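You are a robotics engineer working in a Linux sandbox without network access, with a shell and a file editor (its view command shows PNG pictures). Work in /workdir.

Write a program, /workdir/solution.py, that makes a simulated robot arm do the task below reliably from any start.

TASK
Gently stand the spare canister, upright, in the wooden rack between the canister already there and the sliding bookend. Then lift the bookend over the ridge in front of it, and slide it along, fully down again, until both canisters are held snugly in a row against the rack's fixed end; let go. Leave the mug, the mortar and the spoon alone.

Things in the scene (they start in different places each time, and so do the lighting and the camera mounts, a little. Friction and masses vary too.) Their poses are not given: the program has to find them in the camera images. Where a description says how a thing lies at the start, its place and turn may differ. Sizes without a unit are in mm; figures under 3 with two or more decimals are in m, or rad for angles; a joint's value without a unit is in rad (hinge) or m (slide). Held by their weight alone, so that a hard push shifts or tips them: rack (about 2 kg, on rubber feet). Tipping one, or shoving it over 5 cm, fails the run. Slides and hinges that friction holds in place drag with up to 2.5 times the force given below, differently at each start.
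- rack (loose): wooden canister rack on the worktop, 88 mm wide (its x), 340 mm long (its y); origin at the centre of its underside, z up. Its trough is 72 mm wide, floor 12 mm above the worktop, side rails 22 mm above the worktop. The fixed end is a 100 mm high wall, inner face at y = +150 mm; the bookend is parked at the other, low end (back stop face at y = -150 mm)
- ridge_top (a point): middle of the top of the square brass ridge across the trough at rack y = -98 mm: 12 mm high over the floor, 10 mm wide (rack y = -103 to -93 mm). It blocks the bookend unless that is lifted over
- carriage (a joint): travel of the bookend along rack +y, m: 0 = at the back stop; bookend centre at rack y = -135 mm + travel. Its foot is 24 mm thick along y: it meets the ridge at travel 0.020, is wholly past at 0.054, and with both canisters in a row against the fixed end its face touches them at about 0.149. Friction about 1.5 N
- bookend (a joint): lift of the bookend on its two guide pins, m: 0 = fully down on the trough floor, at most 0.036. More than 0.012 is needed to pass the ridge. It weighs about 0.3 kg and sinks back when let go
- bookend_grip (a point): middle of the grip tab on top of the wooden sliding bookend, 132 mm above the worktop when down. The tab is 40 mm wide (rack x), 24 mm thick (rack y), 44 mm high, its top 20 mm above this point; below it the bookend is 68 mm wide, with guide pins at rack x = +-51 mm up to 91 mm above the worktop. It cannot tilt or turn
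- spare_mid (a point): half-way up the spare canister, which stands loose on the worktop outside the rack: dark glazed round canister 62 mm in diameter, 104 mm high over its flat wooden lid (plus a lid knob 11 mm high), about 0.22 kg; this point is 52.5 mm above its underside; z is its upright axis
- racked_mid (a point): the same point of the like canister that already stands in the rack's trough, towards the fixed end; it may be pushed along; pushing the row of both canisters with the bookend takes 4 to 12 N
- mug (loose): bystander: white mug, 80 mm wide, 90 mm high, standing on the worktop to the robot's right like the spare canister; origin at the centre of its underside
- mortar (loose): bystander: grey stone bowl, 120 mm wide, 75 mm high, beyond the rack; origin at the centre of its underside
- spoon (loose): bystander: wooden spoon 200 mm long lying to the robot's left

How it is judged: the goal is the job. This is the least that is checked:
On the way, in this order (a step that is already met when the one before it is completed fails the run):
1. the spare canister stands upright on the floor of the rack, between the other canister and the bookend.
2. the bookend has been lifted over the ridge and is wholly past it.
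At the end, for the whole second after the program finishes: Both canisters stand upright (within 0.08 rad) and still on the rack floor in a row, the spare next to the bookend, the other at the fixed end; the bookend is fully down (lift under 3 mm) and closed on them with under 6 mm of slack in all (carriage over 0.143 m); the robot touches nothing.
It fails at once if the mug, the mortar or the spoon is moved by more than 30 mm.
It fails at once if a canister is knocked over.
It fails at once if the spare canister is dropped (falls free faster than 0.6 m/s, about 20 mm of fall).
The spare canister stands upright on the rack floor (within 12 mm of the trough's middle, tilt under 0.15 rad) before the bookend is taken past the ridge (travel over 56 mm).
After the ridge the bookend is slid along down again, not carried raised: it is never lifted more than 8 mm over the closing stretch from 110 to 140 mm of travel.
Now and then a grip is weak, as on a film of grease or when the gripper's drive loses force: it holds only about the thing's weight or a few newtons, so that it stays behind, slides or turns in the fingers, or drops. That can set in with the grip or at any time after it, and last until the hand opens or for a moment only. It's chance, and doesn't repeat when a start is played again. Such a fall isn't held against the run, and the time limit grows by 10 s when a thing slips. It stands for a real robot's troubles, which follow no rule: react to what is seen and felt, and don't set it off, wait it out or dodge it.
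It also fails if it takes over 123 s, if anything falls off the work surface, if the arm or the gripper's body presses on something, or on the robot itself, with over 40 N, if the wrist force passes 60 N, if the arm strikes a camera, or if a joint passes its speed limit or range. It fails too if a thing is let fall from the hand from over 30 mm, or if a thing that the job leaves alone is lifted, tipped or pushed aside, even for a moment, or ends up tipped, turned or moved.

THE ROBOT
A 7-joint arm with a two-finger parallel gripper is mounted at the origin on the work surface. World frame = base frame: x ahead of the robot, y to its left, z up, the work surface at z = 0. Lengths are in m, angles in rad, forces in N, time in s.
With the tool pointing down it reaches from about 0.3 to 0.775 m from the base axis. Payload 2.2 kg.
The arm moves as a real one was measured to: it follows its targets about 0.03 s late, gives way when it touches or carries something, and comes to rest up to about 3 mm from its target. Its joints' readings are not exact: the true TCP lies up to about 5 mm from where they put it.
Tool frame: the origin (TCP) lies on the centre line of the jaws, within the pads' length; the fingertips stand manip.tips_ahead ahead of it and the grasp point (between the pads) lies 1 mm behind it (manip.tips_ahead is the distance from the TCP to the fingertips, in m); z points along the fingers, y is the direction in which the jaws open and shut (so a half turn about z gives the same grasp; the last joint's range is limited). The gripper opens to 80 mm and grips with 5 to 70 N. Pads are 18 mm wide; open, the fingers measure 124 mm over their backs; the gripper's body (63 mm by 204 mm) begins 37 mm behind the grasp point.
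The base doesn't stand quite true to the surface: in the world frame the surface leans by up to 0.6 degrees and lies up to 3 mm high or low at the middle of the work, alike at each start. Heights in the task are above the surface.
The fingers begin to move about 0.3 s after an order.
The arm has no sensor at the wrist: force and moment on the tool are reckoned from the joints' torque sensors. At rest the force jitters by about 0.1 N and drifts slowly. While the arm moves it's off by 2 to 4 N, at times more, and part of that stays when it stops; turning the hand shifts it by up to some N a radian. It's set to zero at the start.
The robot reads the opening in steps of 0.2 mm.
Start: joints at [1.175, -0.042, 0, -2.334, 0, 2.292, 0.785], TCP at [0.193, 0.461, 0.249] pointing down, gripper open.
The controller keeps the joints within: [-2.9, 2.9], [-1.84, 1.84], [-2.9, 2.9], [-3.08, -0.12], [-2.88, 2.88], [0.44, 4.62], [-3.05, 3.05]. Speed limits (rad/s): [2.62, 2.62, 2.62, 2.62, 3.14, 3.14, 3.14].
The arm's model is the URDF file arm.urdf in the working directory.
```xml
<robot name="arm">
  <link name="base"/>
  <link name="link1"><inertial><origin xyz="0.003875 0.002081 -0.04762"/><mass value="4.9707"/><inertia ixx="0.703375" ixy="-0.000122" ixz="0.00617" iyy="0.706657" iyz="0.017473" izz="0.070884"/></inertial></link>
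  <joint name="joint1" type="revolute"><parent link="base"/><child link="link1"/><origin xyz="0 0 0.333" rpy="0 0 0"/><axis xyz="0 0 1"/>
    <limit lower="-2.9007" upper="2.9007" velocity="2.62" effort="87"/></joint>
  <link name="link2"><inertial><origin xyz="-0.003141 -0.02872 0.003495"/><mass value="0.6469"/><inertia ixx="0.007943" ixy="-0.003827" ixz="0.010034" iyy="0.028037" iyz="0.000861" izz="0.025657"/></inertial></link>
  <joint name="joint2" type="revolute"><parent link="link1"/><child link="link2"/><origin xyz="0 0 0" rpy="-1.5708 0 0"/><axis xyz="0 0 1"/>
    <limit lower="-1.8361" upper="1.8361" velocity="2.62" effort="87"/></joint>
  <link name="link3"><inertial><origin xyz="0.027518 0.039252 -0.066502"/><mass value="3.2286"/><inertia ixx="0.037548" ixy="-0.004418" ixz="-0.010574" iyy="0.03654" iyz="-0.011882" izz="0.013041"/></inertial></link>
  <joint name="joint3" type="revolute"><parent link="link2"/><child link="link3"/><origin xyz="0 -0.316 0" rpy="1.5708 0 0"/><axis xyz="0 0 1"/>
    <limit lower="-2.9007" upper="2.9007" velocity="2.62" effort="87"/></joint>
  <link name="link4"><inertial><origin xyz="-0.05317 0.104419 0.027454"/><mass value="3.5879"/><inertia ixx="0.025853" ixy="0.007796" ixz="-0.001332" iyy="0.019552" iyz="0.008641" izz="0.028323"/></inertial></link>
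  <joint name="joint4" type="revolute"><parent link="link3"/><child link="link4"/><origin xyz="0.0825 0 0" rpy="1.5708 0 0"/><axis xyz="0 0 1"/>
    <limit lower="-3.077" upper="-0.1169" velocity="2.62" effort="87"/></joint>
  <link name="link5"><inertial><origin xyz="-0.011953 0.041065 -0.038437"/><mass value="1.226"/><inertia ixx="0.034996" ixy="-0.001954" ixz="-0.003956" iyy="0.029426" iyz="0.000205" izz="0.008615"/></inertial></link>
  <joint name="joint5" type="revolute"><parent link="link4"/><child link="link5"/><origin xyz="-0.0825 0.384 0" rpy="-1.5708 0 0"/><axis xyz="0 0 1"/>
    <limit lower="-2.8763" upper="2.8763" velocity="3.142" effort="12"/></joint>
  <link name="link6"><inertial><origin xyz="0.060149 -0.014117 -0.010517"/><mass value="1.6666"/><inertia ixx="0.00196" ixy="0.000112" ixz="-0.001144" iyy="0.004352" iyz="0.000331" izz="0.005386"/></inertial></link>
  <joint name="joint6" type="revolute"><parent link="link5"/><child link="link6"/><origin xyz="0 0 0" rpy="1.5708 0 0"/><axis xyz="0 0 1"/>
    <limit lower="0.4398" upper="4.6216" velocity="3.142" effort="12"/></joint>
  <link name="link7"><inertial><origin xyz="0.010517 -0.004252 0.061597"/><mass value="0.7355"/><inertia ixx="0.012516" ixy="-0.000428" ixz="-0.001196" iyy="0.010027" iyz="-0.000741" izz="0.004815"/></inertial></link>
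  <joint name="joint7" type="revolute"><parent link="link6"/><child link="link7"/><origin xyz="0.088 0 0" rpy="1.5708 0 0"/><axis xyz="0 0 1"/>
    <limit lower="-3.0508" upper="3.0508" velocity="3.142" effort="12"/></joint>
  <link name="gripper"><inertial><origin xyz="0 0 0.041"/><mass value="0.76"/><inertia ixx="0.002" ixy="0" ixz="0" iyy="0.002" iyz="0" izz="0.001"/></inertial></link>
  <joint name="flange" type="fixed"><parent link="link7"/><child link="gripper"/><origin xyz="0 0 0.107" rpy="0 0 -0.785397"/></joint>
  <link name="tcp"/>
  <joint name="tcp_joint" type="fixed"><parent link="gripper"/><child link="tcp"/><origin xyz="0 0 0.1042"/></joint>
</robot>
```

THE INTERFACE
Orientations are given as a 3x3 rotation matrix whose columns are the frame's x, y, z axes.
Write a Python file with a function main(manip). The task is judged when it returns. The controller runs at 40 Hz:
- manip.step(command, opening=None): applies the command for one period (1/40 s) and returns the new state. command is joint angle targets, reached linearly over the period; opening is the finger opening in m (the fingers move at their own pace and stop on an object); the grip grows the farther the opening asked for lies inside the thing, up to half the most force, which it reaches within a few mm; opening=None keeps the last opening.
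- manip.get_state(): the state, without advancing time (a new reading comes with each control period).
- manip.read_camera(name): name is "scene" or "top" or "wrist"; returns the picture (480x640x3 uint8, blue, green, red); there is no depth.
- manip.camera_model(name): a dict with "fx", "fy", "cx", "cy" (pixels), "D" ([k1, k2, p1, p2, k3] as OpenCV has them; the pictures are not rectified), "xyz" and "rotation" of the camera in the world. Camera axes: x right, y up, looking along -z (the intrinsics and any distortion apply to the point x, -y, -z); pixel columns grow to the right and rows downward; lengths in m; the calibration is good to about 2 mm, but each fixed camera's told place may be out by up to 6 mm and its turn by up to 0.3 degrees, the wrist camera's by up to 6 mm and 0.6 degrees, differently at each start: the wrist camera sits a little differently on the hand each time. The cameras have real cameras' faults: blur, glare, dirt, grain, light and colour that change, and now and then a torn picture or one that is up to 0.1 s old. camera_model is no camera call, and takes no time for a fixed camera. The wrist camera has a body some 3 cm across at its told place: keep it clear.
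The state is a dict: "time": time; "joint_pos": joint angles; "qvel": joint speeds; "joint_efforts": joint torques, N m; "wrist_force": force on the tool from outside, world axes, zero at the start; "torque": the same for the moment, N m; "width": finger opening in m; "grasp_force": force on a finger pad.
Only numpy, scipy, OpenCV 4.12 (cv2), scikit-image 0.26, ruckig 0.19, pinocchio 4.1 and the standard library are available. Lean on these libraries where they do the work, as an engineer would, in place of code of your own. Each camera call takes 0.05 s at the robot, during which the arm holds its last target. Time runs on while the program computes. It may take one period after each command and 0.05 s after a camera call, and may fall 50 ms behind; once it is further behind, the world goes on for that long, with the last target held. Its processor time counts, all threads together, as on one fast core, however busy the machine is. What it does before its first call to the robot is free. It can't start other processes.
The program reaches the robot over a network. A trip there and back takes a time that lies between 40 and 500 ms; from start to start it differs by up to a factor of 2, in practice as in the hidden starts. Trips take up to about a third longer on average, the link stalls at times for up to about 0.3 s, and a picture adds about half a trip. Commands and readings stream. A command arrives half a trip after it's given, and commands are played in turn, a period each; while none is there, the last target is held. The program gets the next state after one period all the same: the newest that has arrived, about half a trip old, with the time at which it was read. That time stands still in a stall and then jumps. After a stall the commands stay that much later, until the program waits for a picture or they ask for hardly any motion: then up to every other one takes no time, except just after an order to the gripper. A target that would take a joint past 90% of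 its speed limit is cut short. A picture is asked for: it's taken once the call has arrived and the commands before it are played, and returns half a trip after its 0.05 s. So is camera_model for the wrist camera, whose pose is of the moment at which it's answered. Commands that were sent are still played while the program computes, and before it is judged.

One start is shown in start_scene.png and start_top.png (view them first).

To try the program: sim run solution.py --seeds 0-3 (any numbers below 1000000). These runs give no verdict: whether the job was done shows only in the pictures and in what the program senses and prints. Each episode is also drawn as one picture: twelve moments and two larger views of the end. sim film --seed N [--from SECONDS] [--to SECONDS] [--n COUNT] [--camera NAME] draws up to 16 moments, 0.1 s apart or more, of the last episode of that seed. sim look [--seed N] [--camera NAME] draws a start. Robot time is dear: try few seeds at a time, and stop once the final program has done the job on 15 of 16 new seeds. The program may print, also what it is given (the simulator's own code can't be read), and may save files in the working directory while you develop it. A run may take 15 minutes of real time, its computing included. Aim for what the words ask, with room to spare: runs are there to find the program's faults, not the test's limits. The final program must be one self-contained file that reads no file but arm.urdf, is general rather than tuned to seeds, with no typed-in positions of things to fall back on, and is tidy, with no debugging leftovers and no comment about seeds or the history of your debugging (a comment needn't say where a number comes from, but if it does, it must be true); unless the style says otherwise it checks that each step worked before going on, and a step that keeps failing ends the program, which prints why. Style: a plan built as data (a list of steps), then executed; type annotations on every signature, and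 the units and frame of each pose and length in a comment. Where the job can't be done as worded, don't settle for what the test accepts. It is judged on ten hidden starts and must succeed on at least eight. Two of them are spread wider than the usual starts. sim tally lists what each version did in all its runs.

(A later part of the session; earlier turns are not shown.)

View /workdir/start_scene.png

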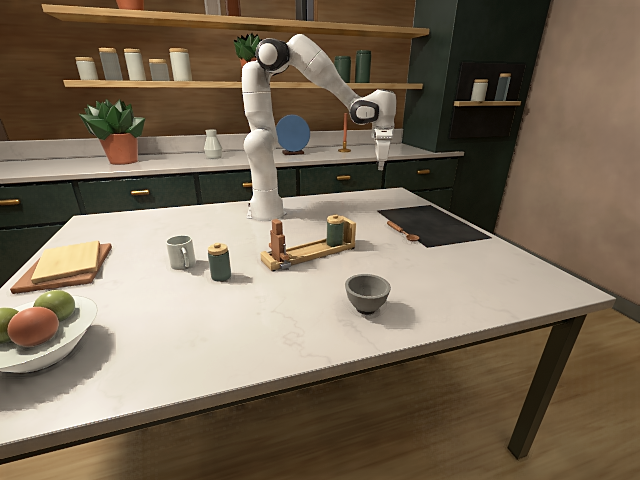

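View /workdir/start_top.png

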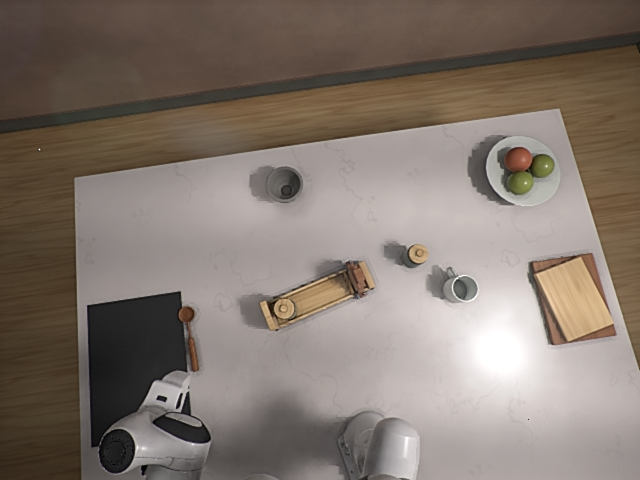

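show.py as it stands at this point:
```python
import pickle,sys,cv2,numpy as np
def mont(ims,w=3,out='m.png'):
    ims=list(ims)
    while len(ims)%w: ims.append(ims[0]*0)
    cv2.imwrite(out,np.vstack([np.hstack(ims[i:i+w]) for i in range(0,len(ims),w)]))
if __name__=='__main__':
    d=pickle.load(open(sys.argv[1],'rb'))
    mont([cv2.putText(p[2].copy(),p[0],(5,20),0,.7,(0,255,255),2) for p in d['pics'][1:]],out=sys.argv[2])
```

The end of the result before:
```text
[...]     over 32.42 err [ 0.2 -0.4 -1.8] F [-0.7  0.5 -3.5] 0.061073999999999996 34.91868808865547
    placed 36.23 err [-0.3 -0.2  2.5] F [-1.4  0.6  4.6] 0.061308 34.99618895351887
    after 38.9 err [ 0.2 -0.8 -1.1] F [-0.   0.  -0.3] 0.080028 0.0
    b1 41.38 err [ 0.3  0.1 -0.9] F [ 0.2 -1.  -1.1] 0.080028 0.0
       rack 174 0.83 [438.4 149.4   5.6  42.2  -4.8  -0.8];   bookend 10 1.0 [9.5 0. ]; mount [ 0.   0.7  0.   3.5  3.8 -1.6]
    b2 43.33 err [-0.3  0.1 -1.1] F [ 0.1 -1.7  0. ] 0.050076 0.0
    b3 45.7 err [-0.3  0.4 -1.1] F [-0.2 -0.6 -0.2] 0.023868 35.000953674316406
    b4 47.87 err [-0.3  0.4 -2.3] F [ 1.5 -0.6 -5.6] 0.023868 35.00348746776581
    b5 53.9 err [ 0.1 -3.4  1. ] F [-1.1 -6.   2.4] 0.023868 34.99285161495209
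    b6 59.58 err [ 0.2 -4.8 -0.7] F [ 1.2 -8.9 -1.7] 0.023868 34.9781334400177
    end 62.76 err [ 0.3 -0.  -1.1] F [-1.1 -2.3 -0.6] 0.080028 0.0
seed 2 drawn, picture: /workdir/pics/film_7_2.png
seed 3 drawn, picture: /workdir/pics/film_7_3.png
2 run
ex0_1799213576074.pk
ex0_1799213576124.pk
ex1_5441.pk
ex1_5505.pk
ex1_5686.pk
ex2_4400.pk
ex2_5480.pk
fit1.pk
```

```bash
cd /workdir; python3 -c "import matplotlib" ; python3 - <<'E'
import pickle,numpy as np,cv2
from show import mont
np.set_printoptions(precision=1,suppress=True,linewidth=150)
for f in('5480','4400'):
    d=pickle.load(open(f'd/ex2_{f}.pk','rb')); L=d['log']
    v=np.array([abs(l[3]['qvel']) for l in L]); k=(v/[2.62,2.62,2.62,2.62,3.14,3.14,3.14]).max(1).argmax()
    print('maxv',L[k][3]['time'],v[k],L[k][1])
    if f=='4400':
        for l in L[k-8:k+5]: print(round(l[3]['time'],3),l[3]['qvel'],np.round(l[3]['joint_pos'][6],3))
    for tag,st in(('touch',12),('close',6),('place',10),('open',6),('bdown',8),('push',6)):
        print(tag)
        for l in [l for l in L if l[0]==tag][::st]: print(' ',round(l[3]['time'],2),l[1]*1e3,l[2]*1e3,l[3]['wrist_force'],round(l[3]['width']*1e3,1),round(l[3]['grasp_force'],1))
    mont([cv2.putText(p[2].copy(),p[0],(5,20),0,.7,(0,255,255),2) for p in d['pics'][5:]],3,f'm{f}.png')
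E
```

View /workdir/m4400.png

```text
maxv 5.6417 [0.2 0.1 0.  0.3 0.  0.1 1.9] [0.5 0.1 0.3]
touch
  12.18 [418.7 192.5  27.8] [418.5 192.3  27.3] [ 0.5 -0.9  0.8] 0.5 0.0
  12.47 [418.7 192.5  26.6] [418.5 192.3  27.3] [ 0.6 -1.   0.8] 0.5 0.0
  12.78 [418.7 192.5  25.4] [418.5 192.3  27.3] [ 0.6 -1.   0.8] 0.5 0.0
  13.08 [418.7 192.5  24.2] [418.  192.   26.1] [ 0.7 -0.8  0.8] 0.5 0.0
  13.38 [418.7 192.5  23. ] [418.  192.   24.9] [-0.1 -1.1  1.3] 0.5 0.0
  13.62 [418.7 192.5  21.8] [418.  192.   24.3] [ 0.  -0.6  1.1] 0.5 0.0
  13.97 [418.7 192.5  20.6] [418.  192.   22.8] [ 0.8 -0.4  0.3] 0.5 0.0
  14.29 [418.7 192.5  19.4] [418.  192.   21.5] [ 0.7 -0.1  0.5] 0.5 0.0
  14.51 [418.7 192.5  18.2] [418.  192.   20.7] [ 0.9 -0.2  0.8] 0.5 0.0
  14.85 [418.7 192.5  17. ] [418.  192.   19.3] [ 0.4 -0.1  0.8] 0.5 0.0
  15.1 [418.7 192.5  15.8] [418.  192.   18.3] [-0.4  0.7  1.1] 0.5 0.0
  15.48 [418.7 192.5  14.6] [418.  192.   16.8] [0.2 0.5 2.5] 0.5 0.0
  15.69 [418.7 192.5  13.4] [418. 192.  16.] [-0.   0.3  1.9] 0.5 0.0
  16.09 [418.7 192.5  12.2] [418.  192.   14.4] [-0.5  0.6  2.5] 0.5 0.0
  16.38 [418.7 192.5  11. ] [418.  192.   13.2] [ 0.2 -0.1  1.4] 0.5 0.0
  16.58 [418.7 192.5   9.8] [418.  192.   12.4] [0.4 0.3 1.5] 0.5 0.0
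  16.98 [418.7 192.5   8.6] [418.  192.   12.3] [-1.6 -1.   6.4] 0.5 2.6
  17.25 [418.7 192.5   7.4] [418.  192.   12.3] [-2.6 -1.4  9.2] 0.5 4.0
  17.58 [418.7 192.5   7.4] [417.9 192.   12.2] [-4.  -2.1 13.3] 0.5 6.1
  17.86 [418.7 192.5   7.4] [417.9 192.   12.2] [-4.7 -2.4 15. ] 0.5 7.0
  18.18 [418.7 192.5   7.4] [417.9 192.   12.2] [-4.6 -2.3 15.1] 0.5 7.0
close
  24.52 [ 638.7 -268.    93.5] [ 638.9 -268.4   92.6] [ 0.4 -0.   1.2] 80.0 0.0
  24.68 [ 638.7 -268.    93.5] [ 638.9 -268.4   92.6] [ 0.7 -0.4  1.4] 80.0 0.0
  24.71 [ 638.7 -268.    93.5] [ 638.9 -268.4   92.6] [ 0.4 -0.4  1.3] 80.0 0.0
  24.96 [ 638.7 -268.    93.5] [ 638.9 -268.4   92.6] [ 0.5 -0.5  1.3] 80.0 0.0
  25.06 [ 638.7 -268.    93.5] [ 638.9 -268.4   92.6] [ 0.5 -0.5  1.2] 80.0 0.0
  25.18 [ 638.7 -268.    93.5] [ 638.9 -268.4   92.6] [ 0.7 -0.4  1.1] 76.5 0.0
  25.41 [ 638.7 -268.    93.5] [ 638.9 -268.4   92.6] [ 0.2 -0.3  0.9] 61.3 35.0
  25.53 [ 638.7 -268.    93.5] [ 638.9 -268.4   92.6] [ 0.2 -0.4  1.1] 61.3 35.0
  25.66 [ 638.7 -268.    93.5] [ 638.9 -268.4   92.6] [ 0.2 -0.4  1.1] 61.3 35.0
  25.87 [ 638.7 -268.    93.5] [ 638.9 -268.4   92.6] [ 0.2 -0.4  1. ] 61.3 35.0
place
  34.18 [551.4 186.9 110.4] [551.8 186.8 109.5] [-0.5 -0.3 -3.2] 61.3 35.0
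  34.43 [551.4 186.9 109.1] [550.5 186.4 108.8] [ 0.9  0.2 -2.9] 61.3 35.0
  34.71 [551.4 186.9 107.9] [550.7 186.4 108.8] [ 0.4 -0.2 -3. ] 61.3 35.0
  34.95 [551.4 186.9 106.6] [550.6 186.4 107.8] [ 0.5 -0.6 -2.6] 61.3 35.0
  35.2 [551.4 186.9 105.4] [550.6 186.4 106.7] [-0.1 -0.2 -1.9] 61.3 35.0
  35.43 [551.4 186.9 104.1] [550.5 186.4 105.4] [ 0.4 -1.2 -1.9] 61.3 35.0
  35.71 [551.4 186.9 102.9] [550.5 186.3 104.1] [ 1.2 -0.5 -1.7] 61.3 35.0
  35.95 [551.4 186.9 101.6] [550.5 186.3 102.8] [ 1.4 -0.6 -1.6] 61.3 35.0
  36.16 [551.4 186.9 100.4] [550.4 186.3 101.8] [-0.2  0.5 -1.5] 61.3 35.0
  36.42 [551.4 186.9  99.1] [550.5 186.3 101.6] [-0.8 -0.   1.4] 61.3 35.0
  36.7 [551.4 186.9  99. ] [550.5 186.3 101.6] [-1.2 -0.5  4.4] 61.3 35.0
  36.93 [551.4 186.9  99. ] [550.5 186.3 101.5] [-1.5 -0.7  6.3] 61.3 35.0
  37.2 [551.4 186.9  99. ] [550.5 186.3 101.5] [-1.5 -0.7  6.3] 61.3 35.0
open
  38.17 [551.4 186.9  99. ] [550.5 186.3 101.5] [-1.4 -0.8  6.4] 61.3 35.0
  38.38 [551.4 186.9  99. ] [550.5 186.3 101.5] [-1.5 -0.7  6.5] 61.3 35.0
  38.52 [551.4 186.9  99. ] [550.5 186.3 101.5] [-1.5 -0.7  6.5] 61.3 35.0
  38.65 [551.4 186.9  99. ] [550.5 186.3 101.5] [-1.4 -0.7  6.4] 61.3 35.0
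  38.76 [551.4 186.9  99. ] [550.5 186.3 101.5] [-1.5 -0.7  6.5] 61.3 35.0
  38.95 [551.4 186.9  99. ] [550.5 186.4  99.4] [ 0.8 -0.   0.6] 69.0 0.0
  39.12 [551.4 186.9  99. ] [550.8 186.5  98. ] [-0.  -0.1  0.4] 79.3 0.0
  39.27 [551.4 186.9  99. ] [551.2 186.6  98.4] [-0.5 -0.4  0.2] 80.0 0.0
bdown
  52.36 [528.8  95.5 167. ] [528.1  93.2 165.2] [-0.1 -3.8 -2.4] 23.9 35.0
  52.58 [528.8  95.4 161.6] [528.1  93.2 165.2] [-0.1 -3.7 -2.6] 23.9 35.0
  52.73 [528.7  95.4 151.1] [528.1  93.2 165.2] [-0.  -3.9 -2.5] 23.9 35.0
  52.92 [528.7  95.4 148.7] [528.   93.2 164. ] [-0.2 -4.  -1.5] 23.9 35.0
  53.16 [528.7  95.4 147.6] [528.2  93.2 149.6] [-1.6 -3.4 -2.7] 23.9 35.0
  53.34 [528.7  95.4 146.4] [528.2  93.2 146.1] [-2.  -2.3 -2.1] 23.9 35.0
  53.48 [528.7  95.3 145.2] [528.2  93.2 146.1] [-1.9 -2.4 -2.4] 23.9 35.0
  53.78 [528.7  95.3 144. ] [528.2  93.2 145.1] [-1.2 -1.9 -1.7] 23.9 35.0
  53.97 [528.7  95.3 142.8] [528.2  93.2 143.9] [-1.2 -2.7 -1.2] 23.9 35.0
  54.18 [528.7  95.3 141.6] [528.2  93.2 142.7] [-1.8 -3.1 -1.1] 23.9 35.0
  54.38 [528.7  95.3 141. ] [528.2  93.2 142.1] [-2.5 -3.   0.7] 23.9 35.0
  54.55 [528.7  95.3 141. ] [528.2  93.2 142. ] [-2.7 -3.1  2.3] 23.9 35.0
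  54.77 [528.7  95.3 141. ] [528.3  93.3 142. ] [-3.3 -3.1  3.3] 23.9 35.0
push
  56.0 [528.9  96.3 143. ] [528.3  93.3 142. ] [-3.3 -3.   3.4] 23.9 35.0
  56.17 [530.3 102.  143. ] [528.3  93.3 142. ] [-3.3 -3.1  3.4] 23.9 35.0
  56.24 [531.7 107.8 143. ] [528.3  93.3 142. ] [-3.2 -3.1  3.5] 23.9 35.0
  56.48 [533.1 113.5 142.9] [528.3  94.3 142.1] [-1.2 -4.4 -2.5] 23.9 35.0
  56.6 [534.5 119.3 142.9] [529.7  99.6 142.1] [-1.2 -4.9 -0.9] 23.9 35.0
  56.73 [535.9 125.  142.9] [530.9 104.7 142. ] [-1.4 -5.1 -1.3] 23.9 35.0
  56.91 [537.3 130.8 142.8] [532.1 109.6 142. ] [-1.  -5.5 -1.7] 23.9 35.0
  57.02 [538.7 136.5 142.8] [533.4 114.7 142. ] [-1.7 -4.4 -1.4] 23.9 35.0
  57.2 [540.2 142.3 142.8] [535.1 121.4 142. ] [-1.3 -5.4 -1.9] 23.9 35.0
  57.38 [541.6 148.  142.8] [536.7 128.1 142. ] [-0.9 -4.3 -1.6] 23.9 35.0
  57.5 [543.  153.7 142.7] [537.9 133.  142. ] [-1.6 -4.5 -1. ] 23.9 35.0
  57.67 [544.4 159.5 142.7] [539.6 139.6 141.9] [-1.3 -5.  -1. ] 23.9 35.0
  57.79 [545.1 162.4 142.7] [540.7 144.1 141.9] [-1.  -4.2  0.1] 23.9 35.0
  57.98 [545.4 163.8 142.7] [542.3 150.7 141.9] [-3.5 -6.1 -0.7] 23.9 35.0
  58.12 [545.8 165.3 142.7] [543.8 156.6 141.9] [-1.4 -3.8 -1.1] 23.9 35.0
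  58.27 [546.1 166.7 142.6] [544.8 160.5 141.9] [-1.5 -4.9 -1.1] 23.9 35.0
  58.42 [546.5 168.2 142.6] [544.9 160.8 141.9] [-1.9 -5.9 -1.4] 23.9 35.0
  58.54 [546.8 169.7 142.6] [545.1 161.8 141.9] [-1.6 -5.2 -0.1] 23.9 35.0
  58.73 [547.2 171.1 142.6] [545.6 163.7 141.9] [-2.  -5.6 -0.5] 23.9 35.0
  58.88 [547.5 172.6 142.6] [545.9 164.8 141.9] [-1.8 -5.  -0.9] 23.9 35.0
  59.02 [547.9 174.  142.6] [546.3 166.4 141.9] [-1.3 -5.5 -1.2] 23.9 35.0
  59.13 [548.3 175.5 142.6] [546.6 167.5 141.9] [-1.7 -5.  -1.2] 23.9 35.0
  59.29 [548.6 176.9 142.6] [546.9 169.  141.9] [-2.7 -4.8  0.3] 23.9 35.0
  59.44 [549.  178.4 142.6] [547.3 170.5 141.9] [-1.4 -6.  -0.4] 23.9 35.0
  59.6 [549.3 179.9 142.6] [547.7 172.  141.9] [-1.6 -6.3 -0.4] 23.9 35.0
  59.76 [549.7 181.3 142.6] [548.1 173.6 141.9] [-1.4 -5.5  0. ] 23.9 35.0
  59.88 [549.8 181.8 142.6] [548.3 174.7 141.9] [-2.  -5.5 -0.2] 23.9 35.0
  60.08 [549.8 181.8 142.6] [548.7 176.  141.9] [-3.3 -7.1 -0.5] 23.9 35.0
  60.18 [549.8 181.8 142.6] [548.7 176.1 141.9] [-4.2 -8.4 -0. ] 23.9 35.0
  60.35 [549.8 181.8 142.6] [548.8 176.2 141.9] [-5.  -9.8  0.2] 23.9 35.0
  60.47 [549.8 181.8 142.6] [548.8 176.2 141.9] [-5.  -9.8  0.3] 23.9 35.0
maxv 19.0083 [0.8 0.4 0.  0.1 3.1 0.3 2.3] [0.3 0.1 0.1]
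18.817 [ 0.  -0.   0.  -0.   0.2  0.  -0.1] 0.08
18.842 [ 0.1 -0.   0.  -0.1  0.6  0.  -0.5] 0.073
18.867 [ 0.2 -0.   0.1 -0.1  1.4  0.  -1.1] 0.053
18.892 [ 0.3 -0.1  0.1 -0.2  2.   0.1 -1.5] 0.02
18.917 [ 0.5 -0.1  0.  -0.2  2.4  0.  -1.9] -0.023
18.942 [ 0.6 -0.1 -0.  -0.2  2.8 -0.  -2.1] -0.074
18.967 [ 0.7 -0.1 -0.  -0.1  3.  -0.  -2.3] -0.13
18.983 [ 0.8 -0.2 -0.  -0.1  3.1 -0.1 -2.3] -0.168
19.008 [ 0.8 -0.4 -0.  -0.1  3.1 -0.3 -2.3] -0.227
19.033 [ 0.7 -0.6 -0.  -0.1  2.6 -0.4 -1.9] -0.281
19.058 [ 0.7 -0.8 -0.  -0.2  2.2 -0.6 -1.6] -0.324
19.083 [ 0.6 -1.2  0.  -0.3  1.7 -0.9 -1.2] -0.359
19.108 [ 0.4 -1.5  0.  -0.3  1.1 -1.1 -0.7] -0.383
touch
  11.79 [311.1 142.3  29.8] [310.8 142.3  29.5] [-1.3 -0.4 -0.3] 0.5 0.0
  12.1 [311.1 142.3  28.6] [310.8 142.3  29.5] [-1.4 -0.3 -0.5] 0.5 0.0
  12.41 [311.1 142.3  27.4] [310.8 142.3  29.5] [-1.2 -0.4 -0.5] 0.5 0.0
  12.68 [311.1 142.3  26.2] [310.5 142.1  28.6] [-1.  -0.2 -0.8] 0.5 0.0
  13.0 [311.1 142.3  25. ] [310.5 142.1  27.4] [-1.2 -0.  -0.8] 0.5 0.0
  13.24 [311.1 142.3  23.8] [310.5 142.1  26.4] [-1.  -0.2 -0.5] 0.5 0.0
  13.63 [311.1 142.3  22.6] [310.5 142.1  24.9] [-0.2  0.5 -0.6] 0.5 0.0
  13.94 [311.1 142.3  21.4] [310.5 142.1  23.7] [-0.8  0.5  0.2] 0.5 0.0
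  14.19 [311.1 142.3  20.2] [310.5 142.1  22.8] [-0.7  0.6  0.3] 0.5 0.0
  14.53 [311.1 142.3  19. ] [310.5 142.1  21.5] [-1.   0.3 -0. ] 0.5 0.0
  14.82 [311.1 142.3  17.8] [310.5 142.1  20.3] [-1.5 -0.1 -0.3] 0.5 0.0
  14.93 [311.1 142.3  16.6] [310.5 142.1  19.8] [-1.6 -0.1 -0.2] 0.5 0.0
  15.41 [311.1 142.3  15.4] [310.6 142.1  18.4] [-1.1 -0.5  0.4] 0.5 0.0
  15.68 [311.1 142.3  14.2] [310.5 142.1  17.2] [ 0.  -0.1  0.6] 0.5 0.0
  16.01 [311.1 142.3  13. ] [310.4 143.2  16.1] [ 0.1 -0.6  0.4] 0.5 0.0
  16.28 [311.1 142.3  11.8] [310.9 141.6  14.9] [-0.8 -0.4  0.4] 0.5 0.0
  16.63 [311.1 142.3  10.6] [310.8 141.6  13.4] [-1.4 -0.1 -0.6] 0.5 0.0
  16.93 [311.1 142.3   9.4] [310.7 141.9  12.7] [-2.5  0.   1.8] 0.5 1.2
  17.12 [311.1 142.3   8.2] [310.7 141.9  12.6] [-2.6 -0.4  5.1] 0.5 2.7
  17.53 [311.1 142.3   7.4] [310.6 141.9  12.6] [-4.2 -0.7 12.4] 0.5 6.4
  17.83 [311.1 142.3   7.4] [310.6 141.9  12.5] [-4.9 -1.  17.9] 0.5 9.0
  18.14 [311.1 142.3   7.4] [310.6 141.8  12.5] [-5.5 -1.2 20.3] 0.5 10.2
  18.41 [311.1 142.3   7.4] [310.5 141.8  12.5] [-5.4 -1.4 20.4] 0.5 10.2
close
  24.23 [ 555.5 -193.7   95.9] [ 555.6 -194.7   95.2] [-1.8  0.4 -0.1] 80.0 0.0
  24.38 [ 555.5 -193.7   95.9] [ 555.6 -194.7   95.2] [-1.8  0.6 -0.1] 80.0 0.0
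  24.53 [ 555.5 -193.7   95.9] [ 555.6 -194.7   95.2] [-1.6  0.4 -0.2] 80.0 0.0
  24.68 [ 555.5 -193.7   95.9] [ 555.6 -194.7   95.2] [-1.7  0.5 -0.2] 80.0 0.0
  24.82 [ 555.5 -193.7   95.9] [ 555.6 -194.7   95.2] [-1.7  0.5 -0.2] 80.0 0.0
  24.95 [ 555.5 -193.7   95.9] [ 555.6 -194.7   95.2] [-1.7  0.5 -0.3] 71.6 0.0
  25.07 [ 555.5 -193.7   95.9] [ 555.5 -194.7   95.1] [-1.6  0.5 -0.6] 61.1 35.0
  25.26 [ 555.5 -193.7   95.9] [ 555.5 -194.7   95.1] [-1.5  0.4 -0.3] 61.1 35.0
  25.43 [ 555.5 -193.7   95.9] [ 555.5 -194.7   95.1] [-1.6  0.5 -0.2] 61.1 35.0
  25.57 [ 555.5 -193.7   95.9] [ 555.5 -194.7   95.2] [-1.6  0.5 -0.3] 61.1 35.0
place
  33.37 [440.2 162.6 112.8] [440.3 162.3 111.4] [-0.6 -0.  -4. ] 61.3 35.0
  33.61 [440.2 162.6 111.6] [440.2 162.3 111.3] [-0.7 -0.3 -4.2] 61.3 35.0
  33.84 [440.2 162.6 110.3] [440.1 162.2 111.2] [-0.4 -0.  -4.1] 61.3 35.0
  34.11 [440.2 162.6 109.1] [439.5 162.  110.5] [-0.  -0.  -3.5] 61.3 35.0
  34.33 [440.2 162.6 107.8] [439.6 162.  110. ] [-0.   0.5 -1.4] 61.3 35.0
  34.58 [440.2 162.6 106.9] [439.8 162.1 109.7] [-0.7  0.9  1.2] 61.3 35.0
  34.83 [440.2 162.6 106.9] [439.8 162.3 109.5] [-1.   1.1  4. ] 61.3 35.0
  35.07 [440.2 162.6 106.9] [439.9 162.4 109.4] [-1.4  0.6  4.5] 61.3 35.0
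open
  36.3 [440.2 162.6 106.9] [439.9 162.4 109.4] [-1.4  0.6  4.6] 61.3 35.0
  36.46 [440.2 162.6 106.9] [439.9 162.4 109.4] [-1.5  0.6  4.6] 61.3 35.0
  36.61 [440.2 162.6 106.9] [439.9 162.4 109.4] [-1.4  0.7  4.6] 61.3 35.0
  36.68 [440.2 162.6 106.9] [439.9 162.4 109.4] [-1.4  0.6  4.5] 61.3 35.0
  36.91 [440.2 162.6 106.9] [439.9 162.4 109.4] [-1.4  0.6  4.6] 61.3 35.0
  36.95 [440.2 162.6 106.9] [439.9 162.4 109.4] [ 0.5 -0.  -0.4] 62.2 0.0
  37.2 [440.2 162.6 106.9] [439.8 162.3 106.3] [ 0.5  0.5 -0.1] 79.3 0.0
  37.36 [440.2 162.6 106.9] [439.8 162.3 106.4] [0.4 0.1 0.3] 80.0 0.0
bdown
  50.57 [441.1  82.2 170.9] [441.   78.6 169.6] [ 2.4 -7.2 -4. ] 23.9 35.0
  50.77 [441.1  82.2 165.5] [441.1  78.6 169.6] [ 2.4 -7.1 -4. ] 23.9 35.0
  50.96 [441.1  82.1 155. ] [441.   78.6 169.5] [ 2.5 -7.2 -3.6] 23.9 35.0
  51.14 [441.1  82.1 152.6] [441.1  78.6 165. ] [ 1.5 -6.  -0.9] 23.9 35.0
  51.35 [441.1  82.1 151.5] [441.3  78.7 152.9] [ 1.9 -5.7 -3.9] 23.9 35.0
  51.52 [441.1  82.1 150.3] [441.2  78.6 152.5] [ 1.3 -5.1 -2.8] 23.9 35.0
  51.77 [441.1  82.1 149.1] [441.2  78.6 150.8] [ 1.5 -5.5 -3. ] 23.9 35.0
  51.93 [441.1  82.1 147.9] [441.2  78.6 149.9] [ 1.4 -6.  -2.9] 23.9 35.0
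  52.17 [441.1  82.1 146.7] [441.2  78.6 148.4] [ 1.6 -5.2 -2.4] 23.9 35.0
  52.35 [441.1  82.1 145.5] [441.2  78.6 147.4] [ 2.  -5.6 -3.1] 23.9 35.0
  52.58 [441.1  82.1 144.9] [441.2  78.6 146.1] [ 1.  -5.4 -2.4] 23.9 35.0
  52.75 [441.1  82.1 144.9] [441.2  78.7 146. ] [-0.5 -5.8  0.6] 23.9 35.0
  52.94 [441.1  82.1 144.9] [441.2  78.7 145.9] [-1.1 -6.   2.4] 23.9 35.0
push
  54.15 [441.1  83.1 146.9] [441.2  78.6 145.9] [-1.1 -6.   2.4] 23.9 35.0
  54.29 [440.8  89.  146.9] [441.2  78.7 145.9] [-1.  -6.   2.5] 23.9 35.0
  54.43 [440.6  94.9 146.9] [441.3  78.7 145.9] [-1.1 -5.9  1.5] 23.9 35.0
  54.53 [440.3 100.8 146.8] [441.2  79.2 146. ] [-0.2 -7.2 -0.1] 23.9 35.0
  54.75 [440.1 106.7 146.8] [440.6  88.9 146. ] [ 2.4 -6.7 -3.5] 23.9 35.0
  54.89 [439.8 112.6 146.8] [440.4  94.  146. ] [ 2.1 -7.9 -4.2] 23.9 35.0
  54.98 [439.6 118.5 146.8] [440.3  97.4 146. ] [ 2.2 -7.2 -2.8] 23.9 35.0
  55.18 [439.3 124.4 146.7] [440.1 103.9 145.9] [ 2.5 -6.8 -3.5] 23.9 35.0
  55.28 [439.1 130.3 146.7] [439.9 107.7 145.9] [ 2.3 -8.4 -2.1] 23.9 35.0
  55.49 [438.8 136.2 146.7] [439.6 116.4 145.9] [ 1.2 -8.2 -3.3] 23.9 35.0
  55.64 [438.6 142.2 146.6] [439.4 122.1 145.9] [ 2.  -6.8 -2.1] 23.9 35.0
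  55.75 [438.3 148.1 146.6] [439.2 126.4 145.9] [ 2.5 -7.9 -1.4] 23.9 35.0
  55.94 [438.2 151.  146.6] [438.9 133.8 145.8] [ 2.2 -6.4 -2.5] 23.9 35.0
  56.06 [438.2 152.5 146.6] [438.9 136.5 145.8] [ 2.6 -8.3 -2. ] 23.9 35.0
  56.23 [438.1 154.  146.6] [438.6 143.1 145.8] [ 2.  -7.9 -2.9] 23.9 35.0
  56.36 [438.  155.5 146.6] [438.4 147.7 145.8] [ 2.9 -7.3 -3.4] 23.9 35.0
  56.55 [438.  156.9 146.6] [438.4 148.2 145.8] [ 2.6 -8.5 -3. ] 23.9 35.0
  56.69 [437.9 158.4 146.6] [438.4 149.6 145.8] [ 3.1 -7.9 -2.4] 23.9 35.0
  56.79 [437.8 159.9 146.6] [438.3 150.9 145.8] [ 2.4 -7.6 -2.1] 23.9 35.0
  56.9 [437.8 161.4 146.6] [438.3 151.9 145.8] [ 2.6 -8.5 -2.3] 23.9 35.0
  57.13 [437.7 162.9 146.5] [438.2 154.1 145.8] [ 2.9 -7.7 -2. ] 23.9 35.0
  57.29 [437.7 164.3 146.5] [438.1 155.7 145.8] [ 2.9 -7.4 -2.1] 23.9 35.0
  57.4 [437.6 165.8 146.5] [438.1 156.7 145.8] [ 2.5 -7.6 -2.1] 23.9 35.0
  57.54 [437.5 167.3 146.5] [438.1 158.1 145.8] [ 2.6 -7.9 -1.8] 23.9 35.0
  57.73 [437.5 168.8 146.5] [438.  160.  145.8] [ 2.4 -8.3 -1.8] 23.9 35.0
  57.87 [437.4 170.3 146.5] [437.9 161.3 145.8] [ 2.4 -8.4 -1.8] 23.9 35.0
  58.02 [437.4 171.  146.5] [437.9 162.8 145.8] [ 2.2 -8.1 -1.2] 23.9 35.0
  58.19 [437.4 171.  146.5] [437.8 164.5 145.8] [ 1.7 -7.5 -1.8] 23.9 35.0
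  58.33 [437.4 171.  146.5] [437.7 165.4 145.8] [ 1.8 -9.2 -1.3] 23.9 35.0
  58.49 [437.4 171.  146.5] [437.7 165.8 145.8] [ 1.4 -8.8 -1.2] 23.9 35.0
  58.55 [437.4 171.  146.5] [437.6 166.1 145.8] [ 1.8 -8.6 -1.5] 23.9 35.0
Traceback (most recent call last):
  File "<string>", line 1, in <module>
    import matplotlib
ModuleNotFoundError: No module named 'matplotlib'
```

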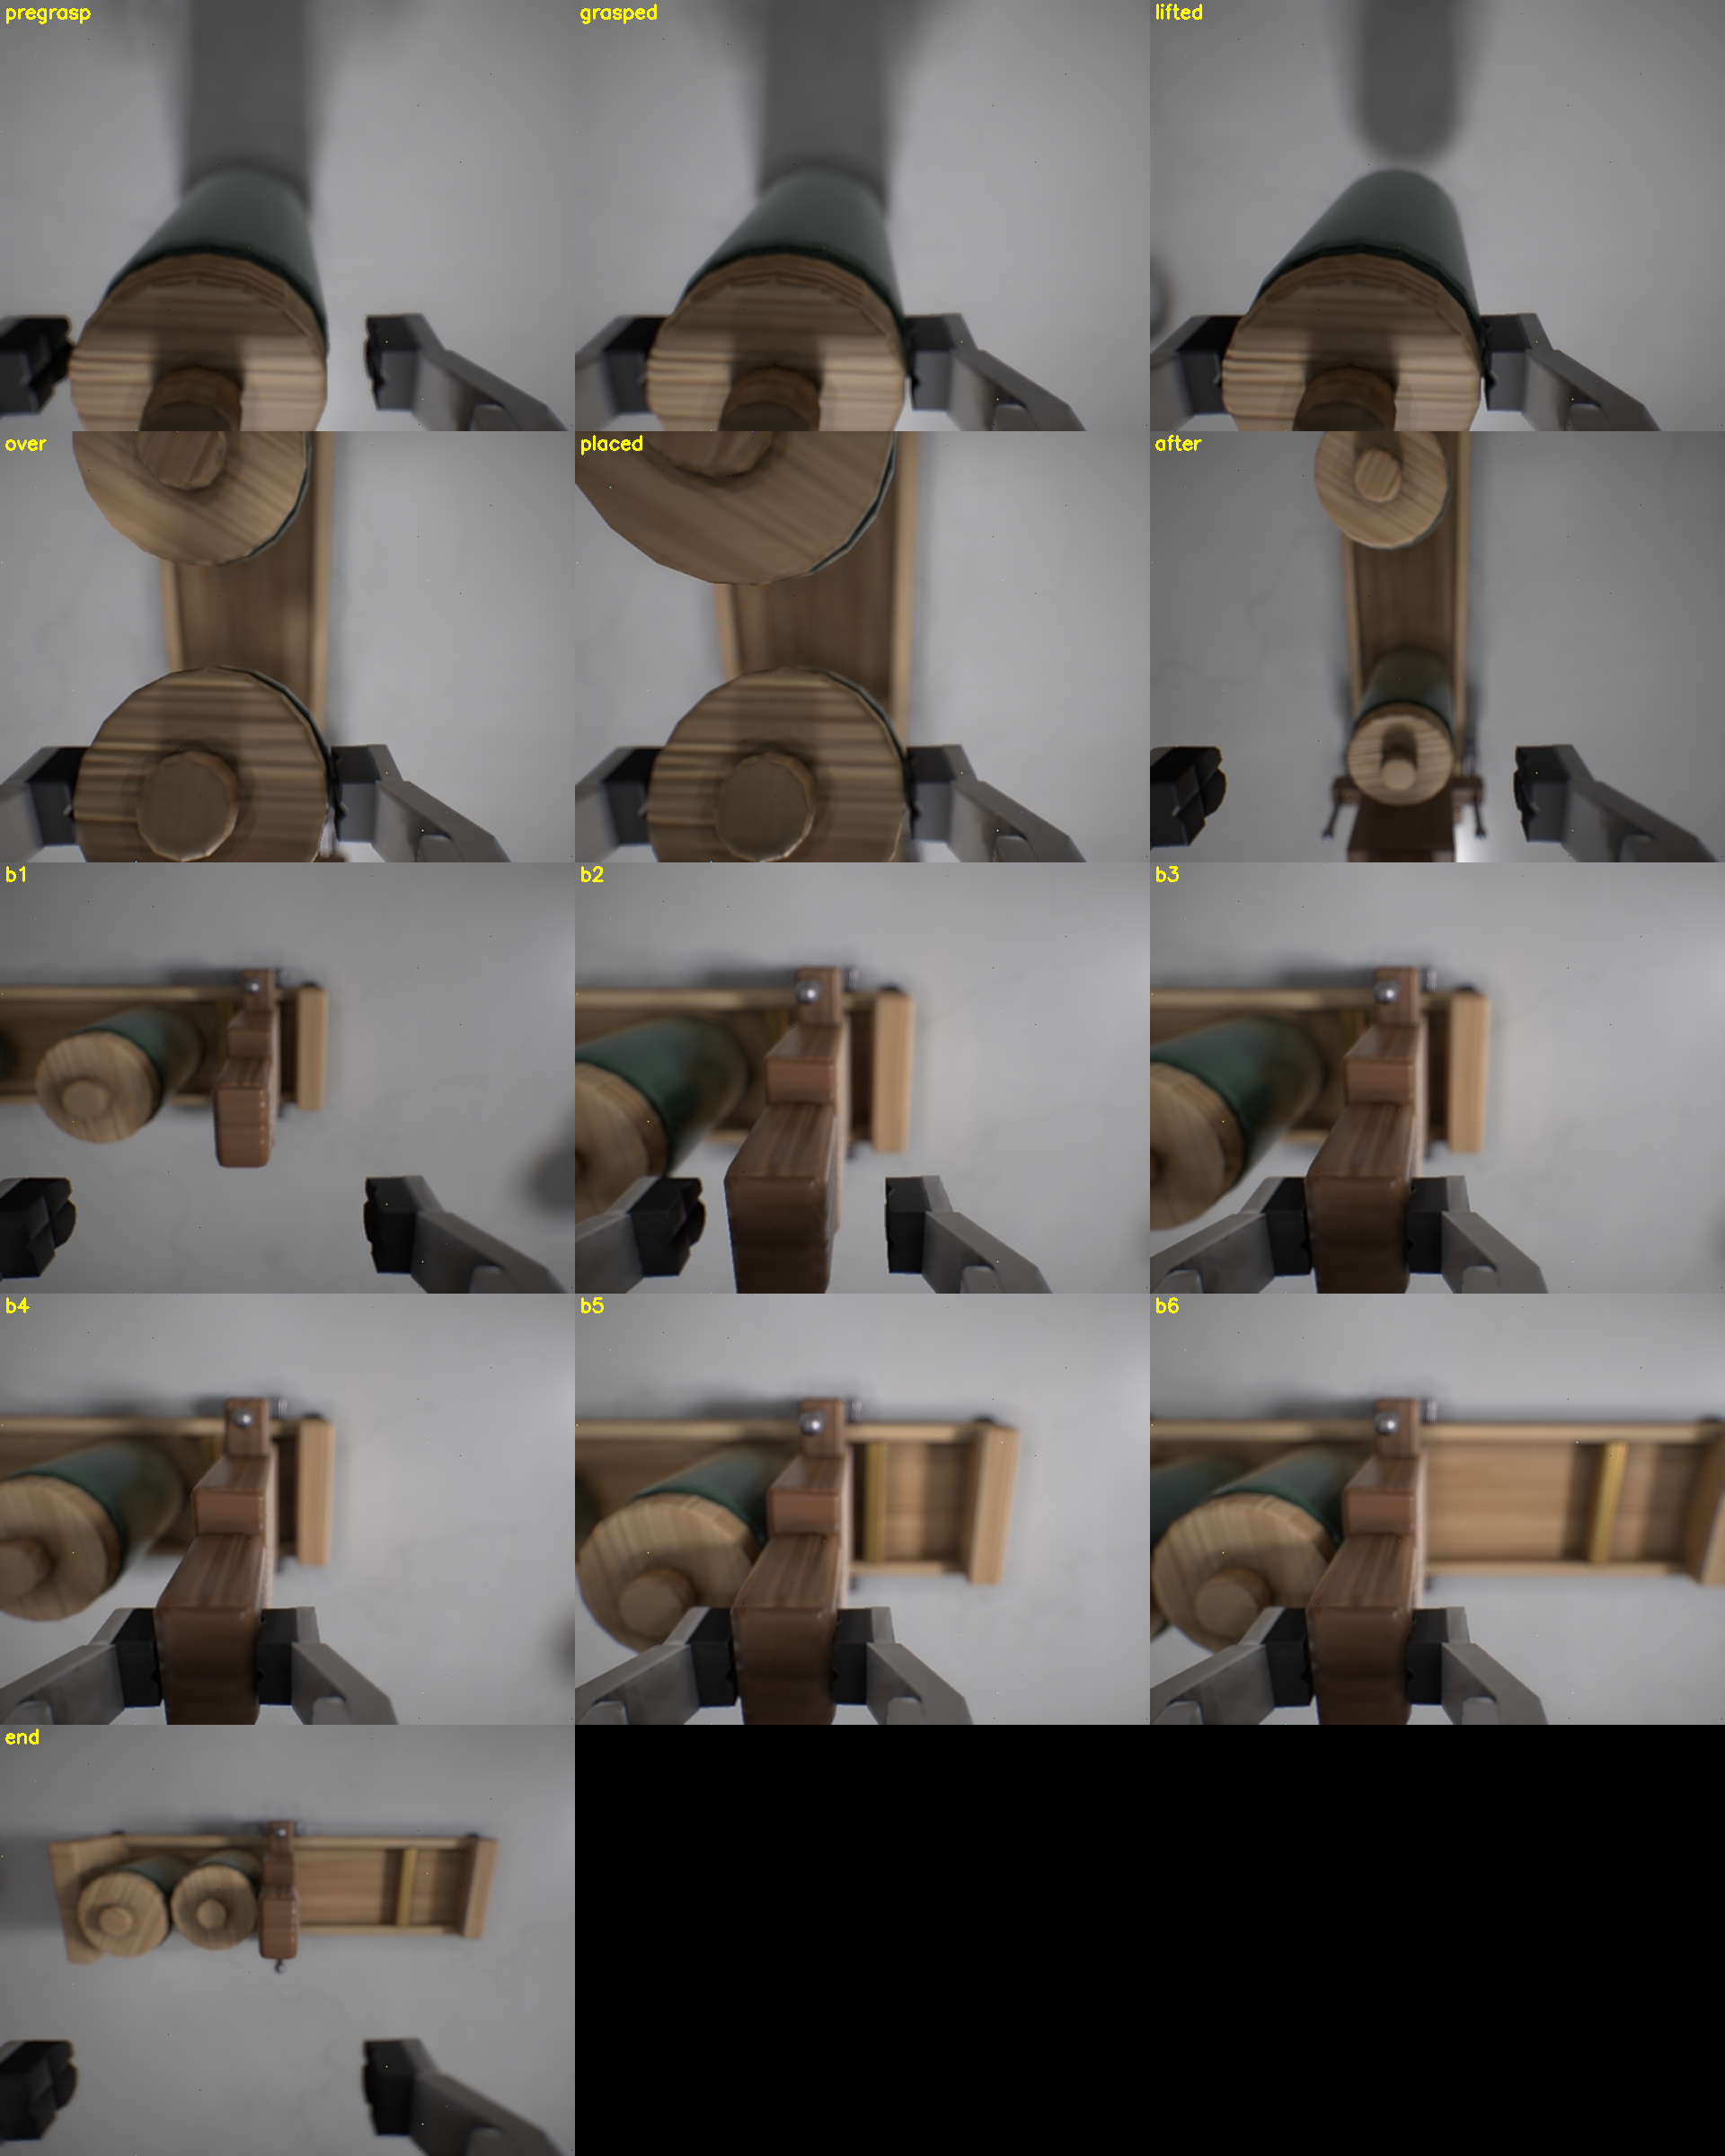

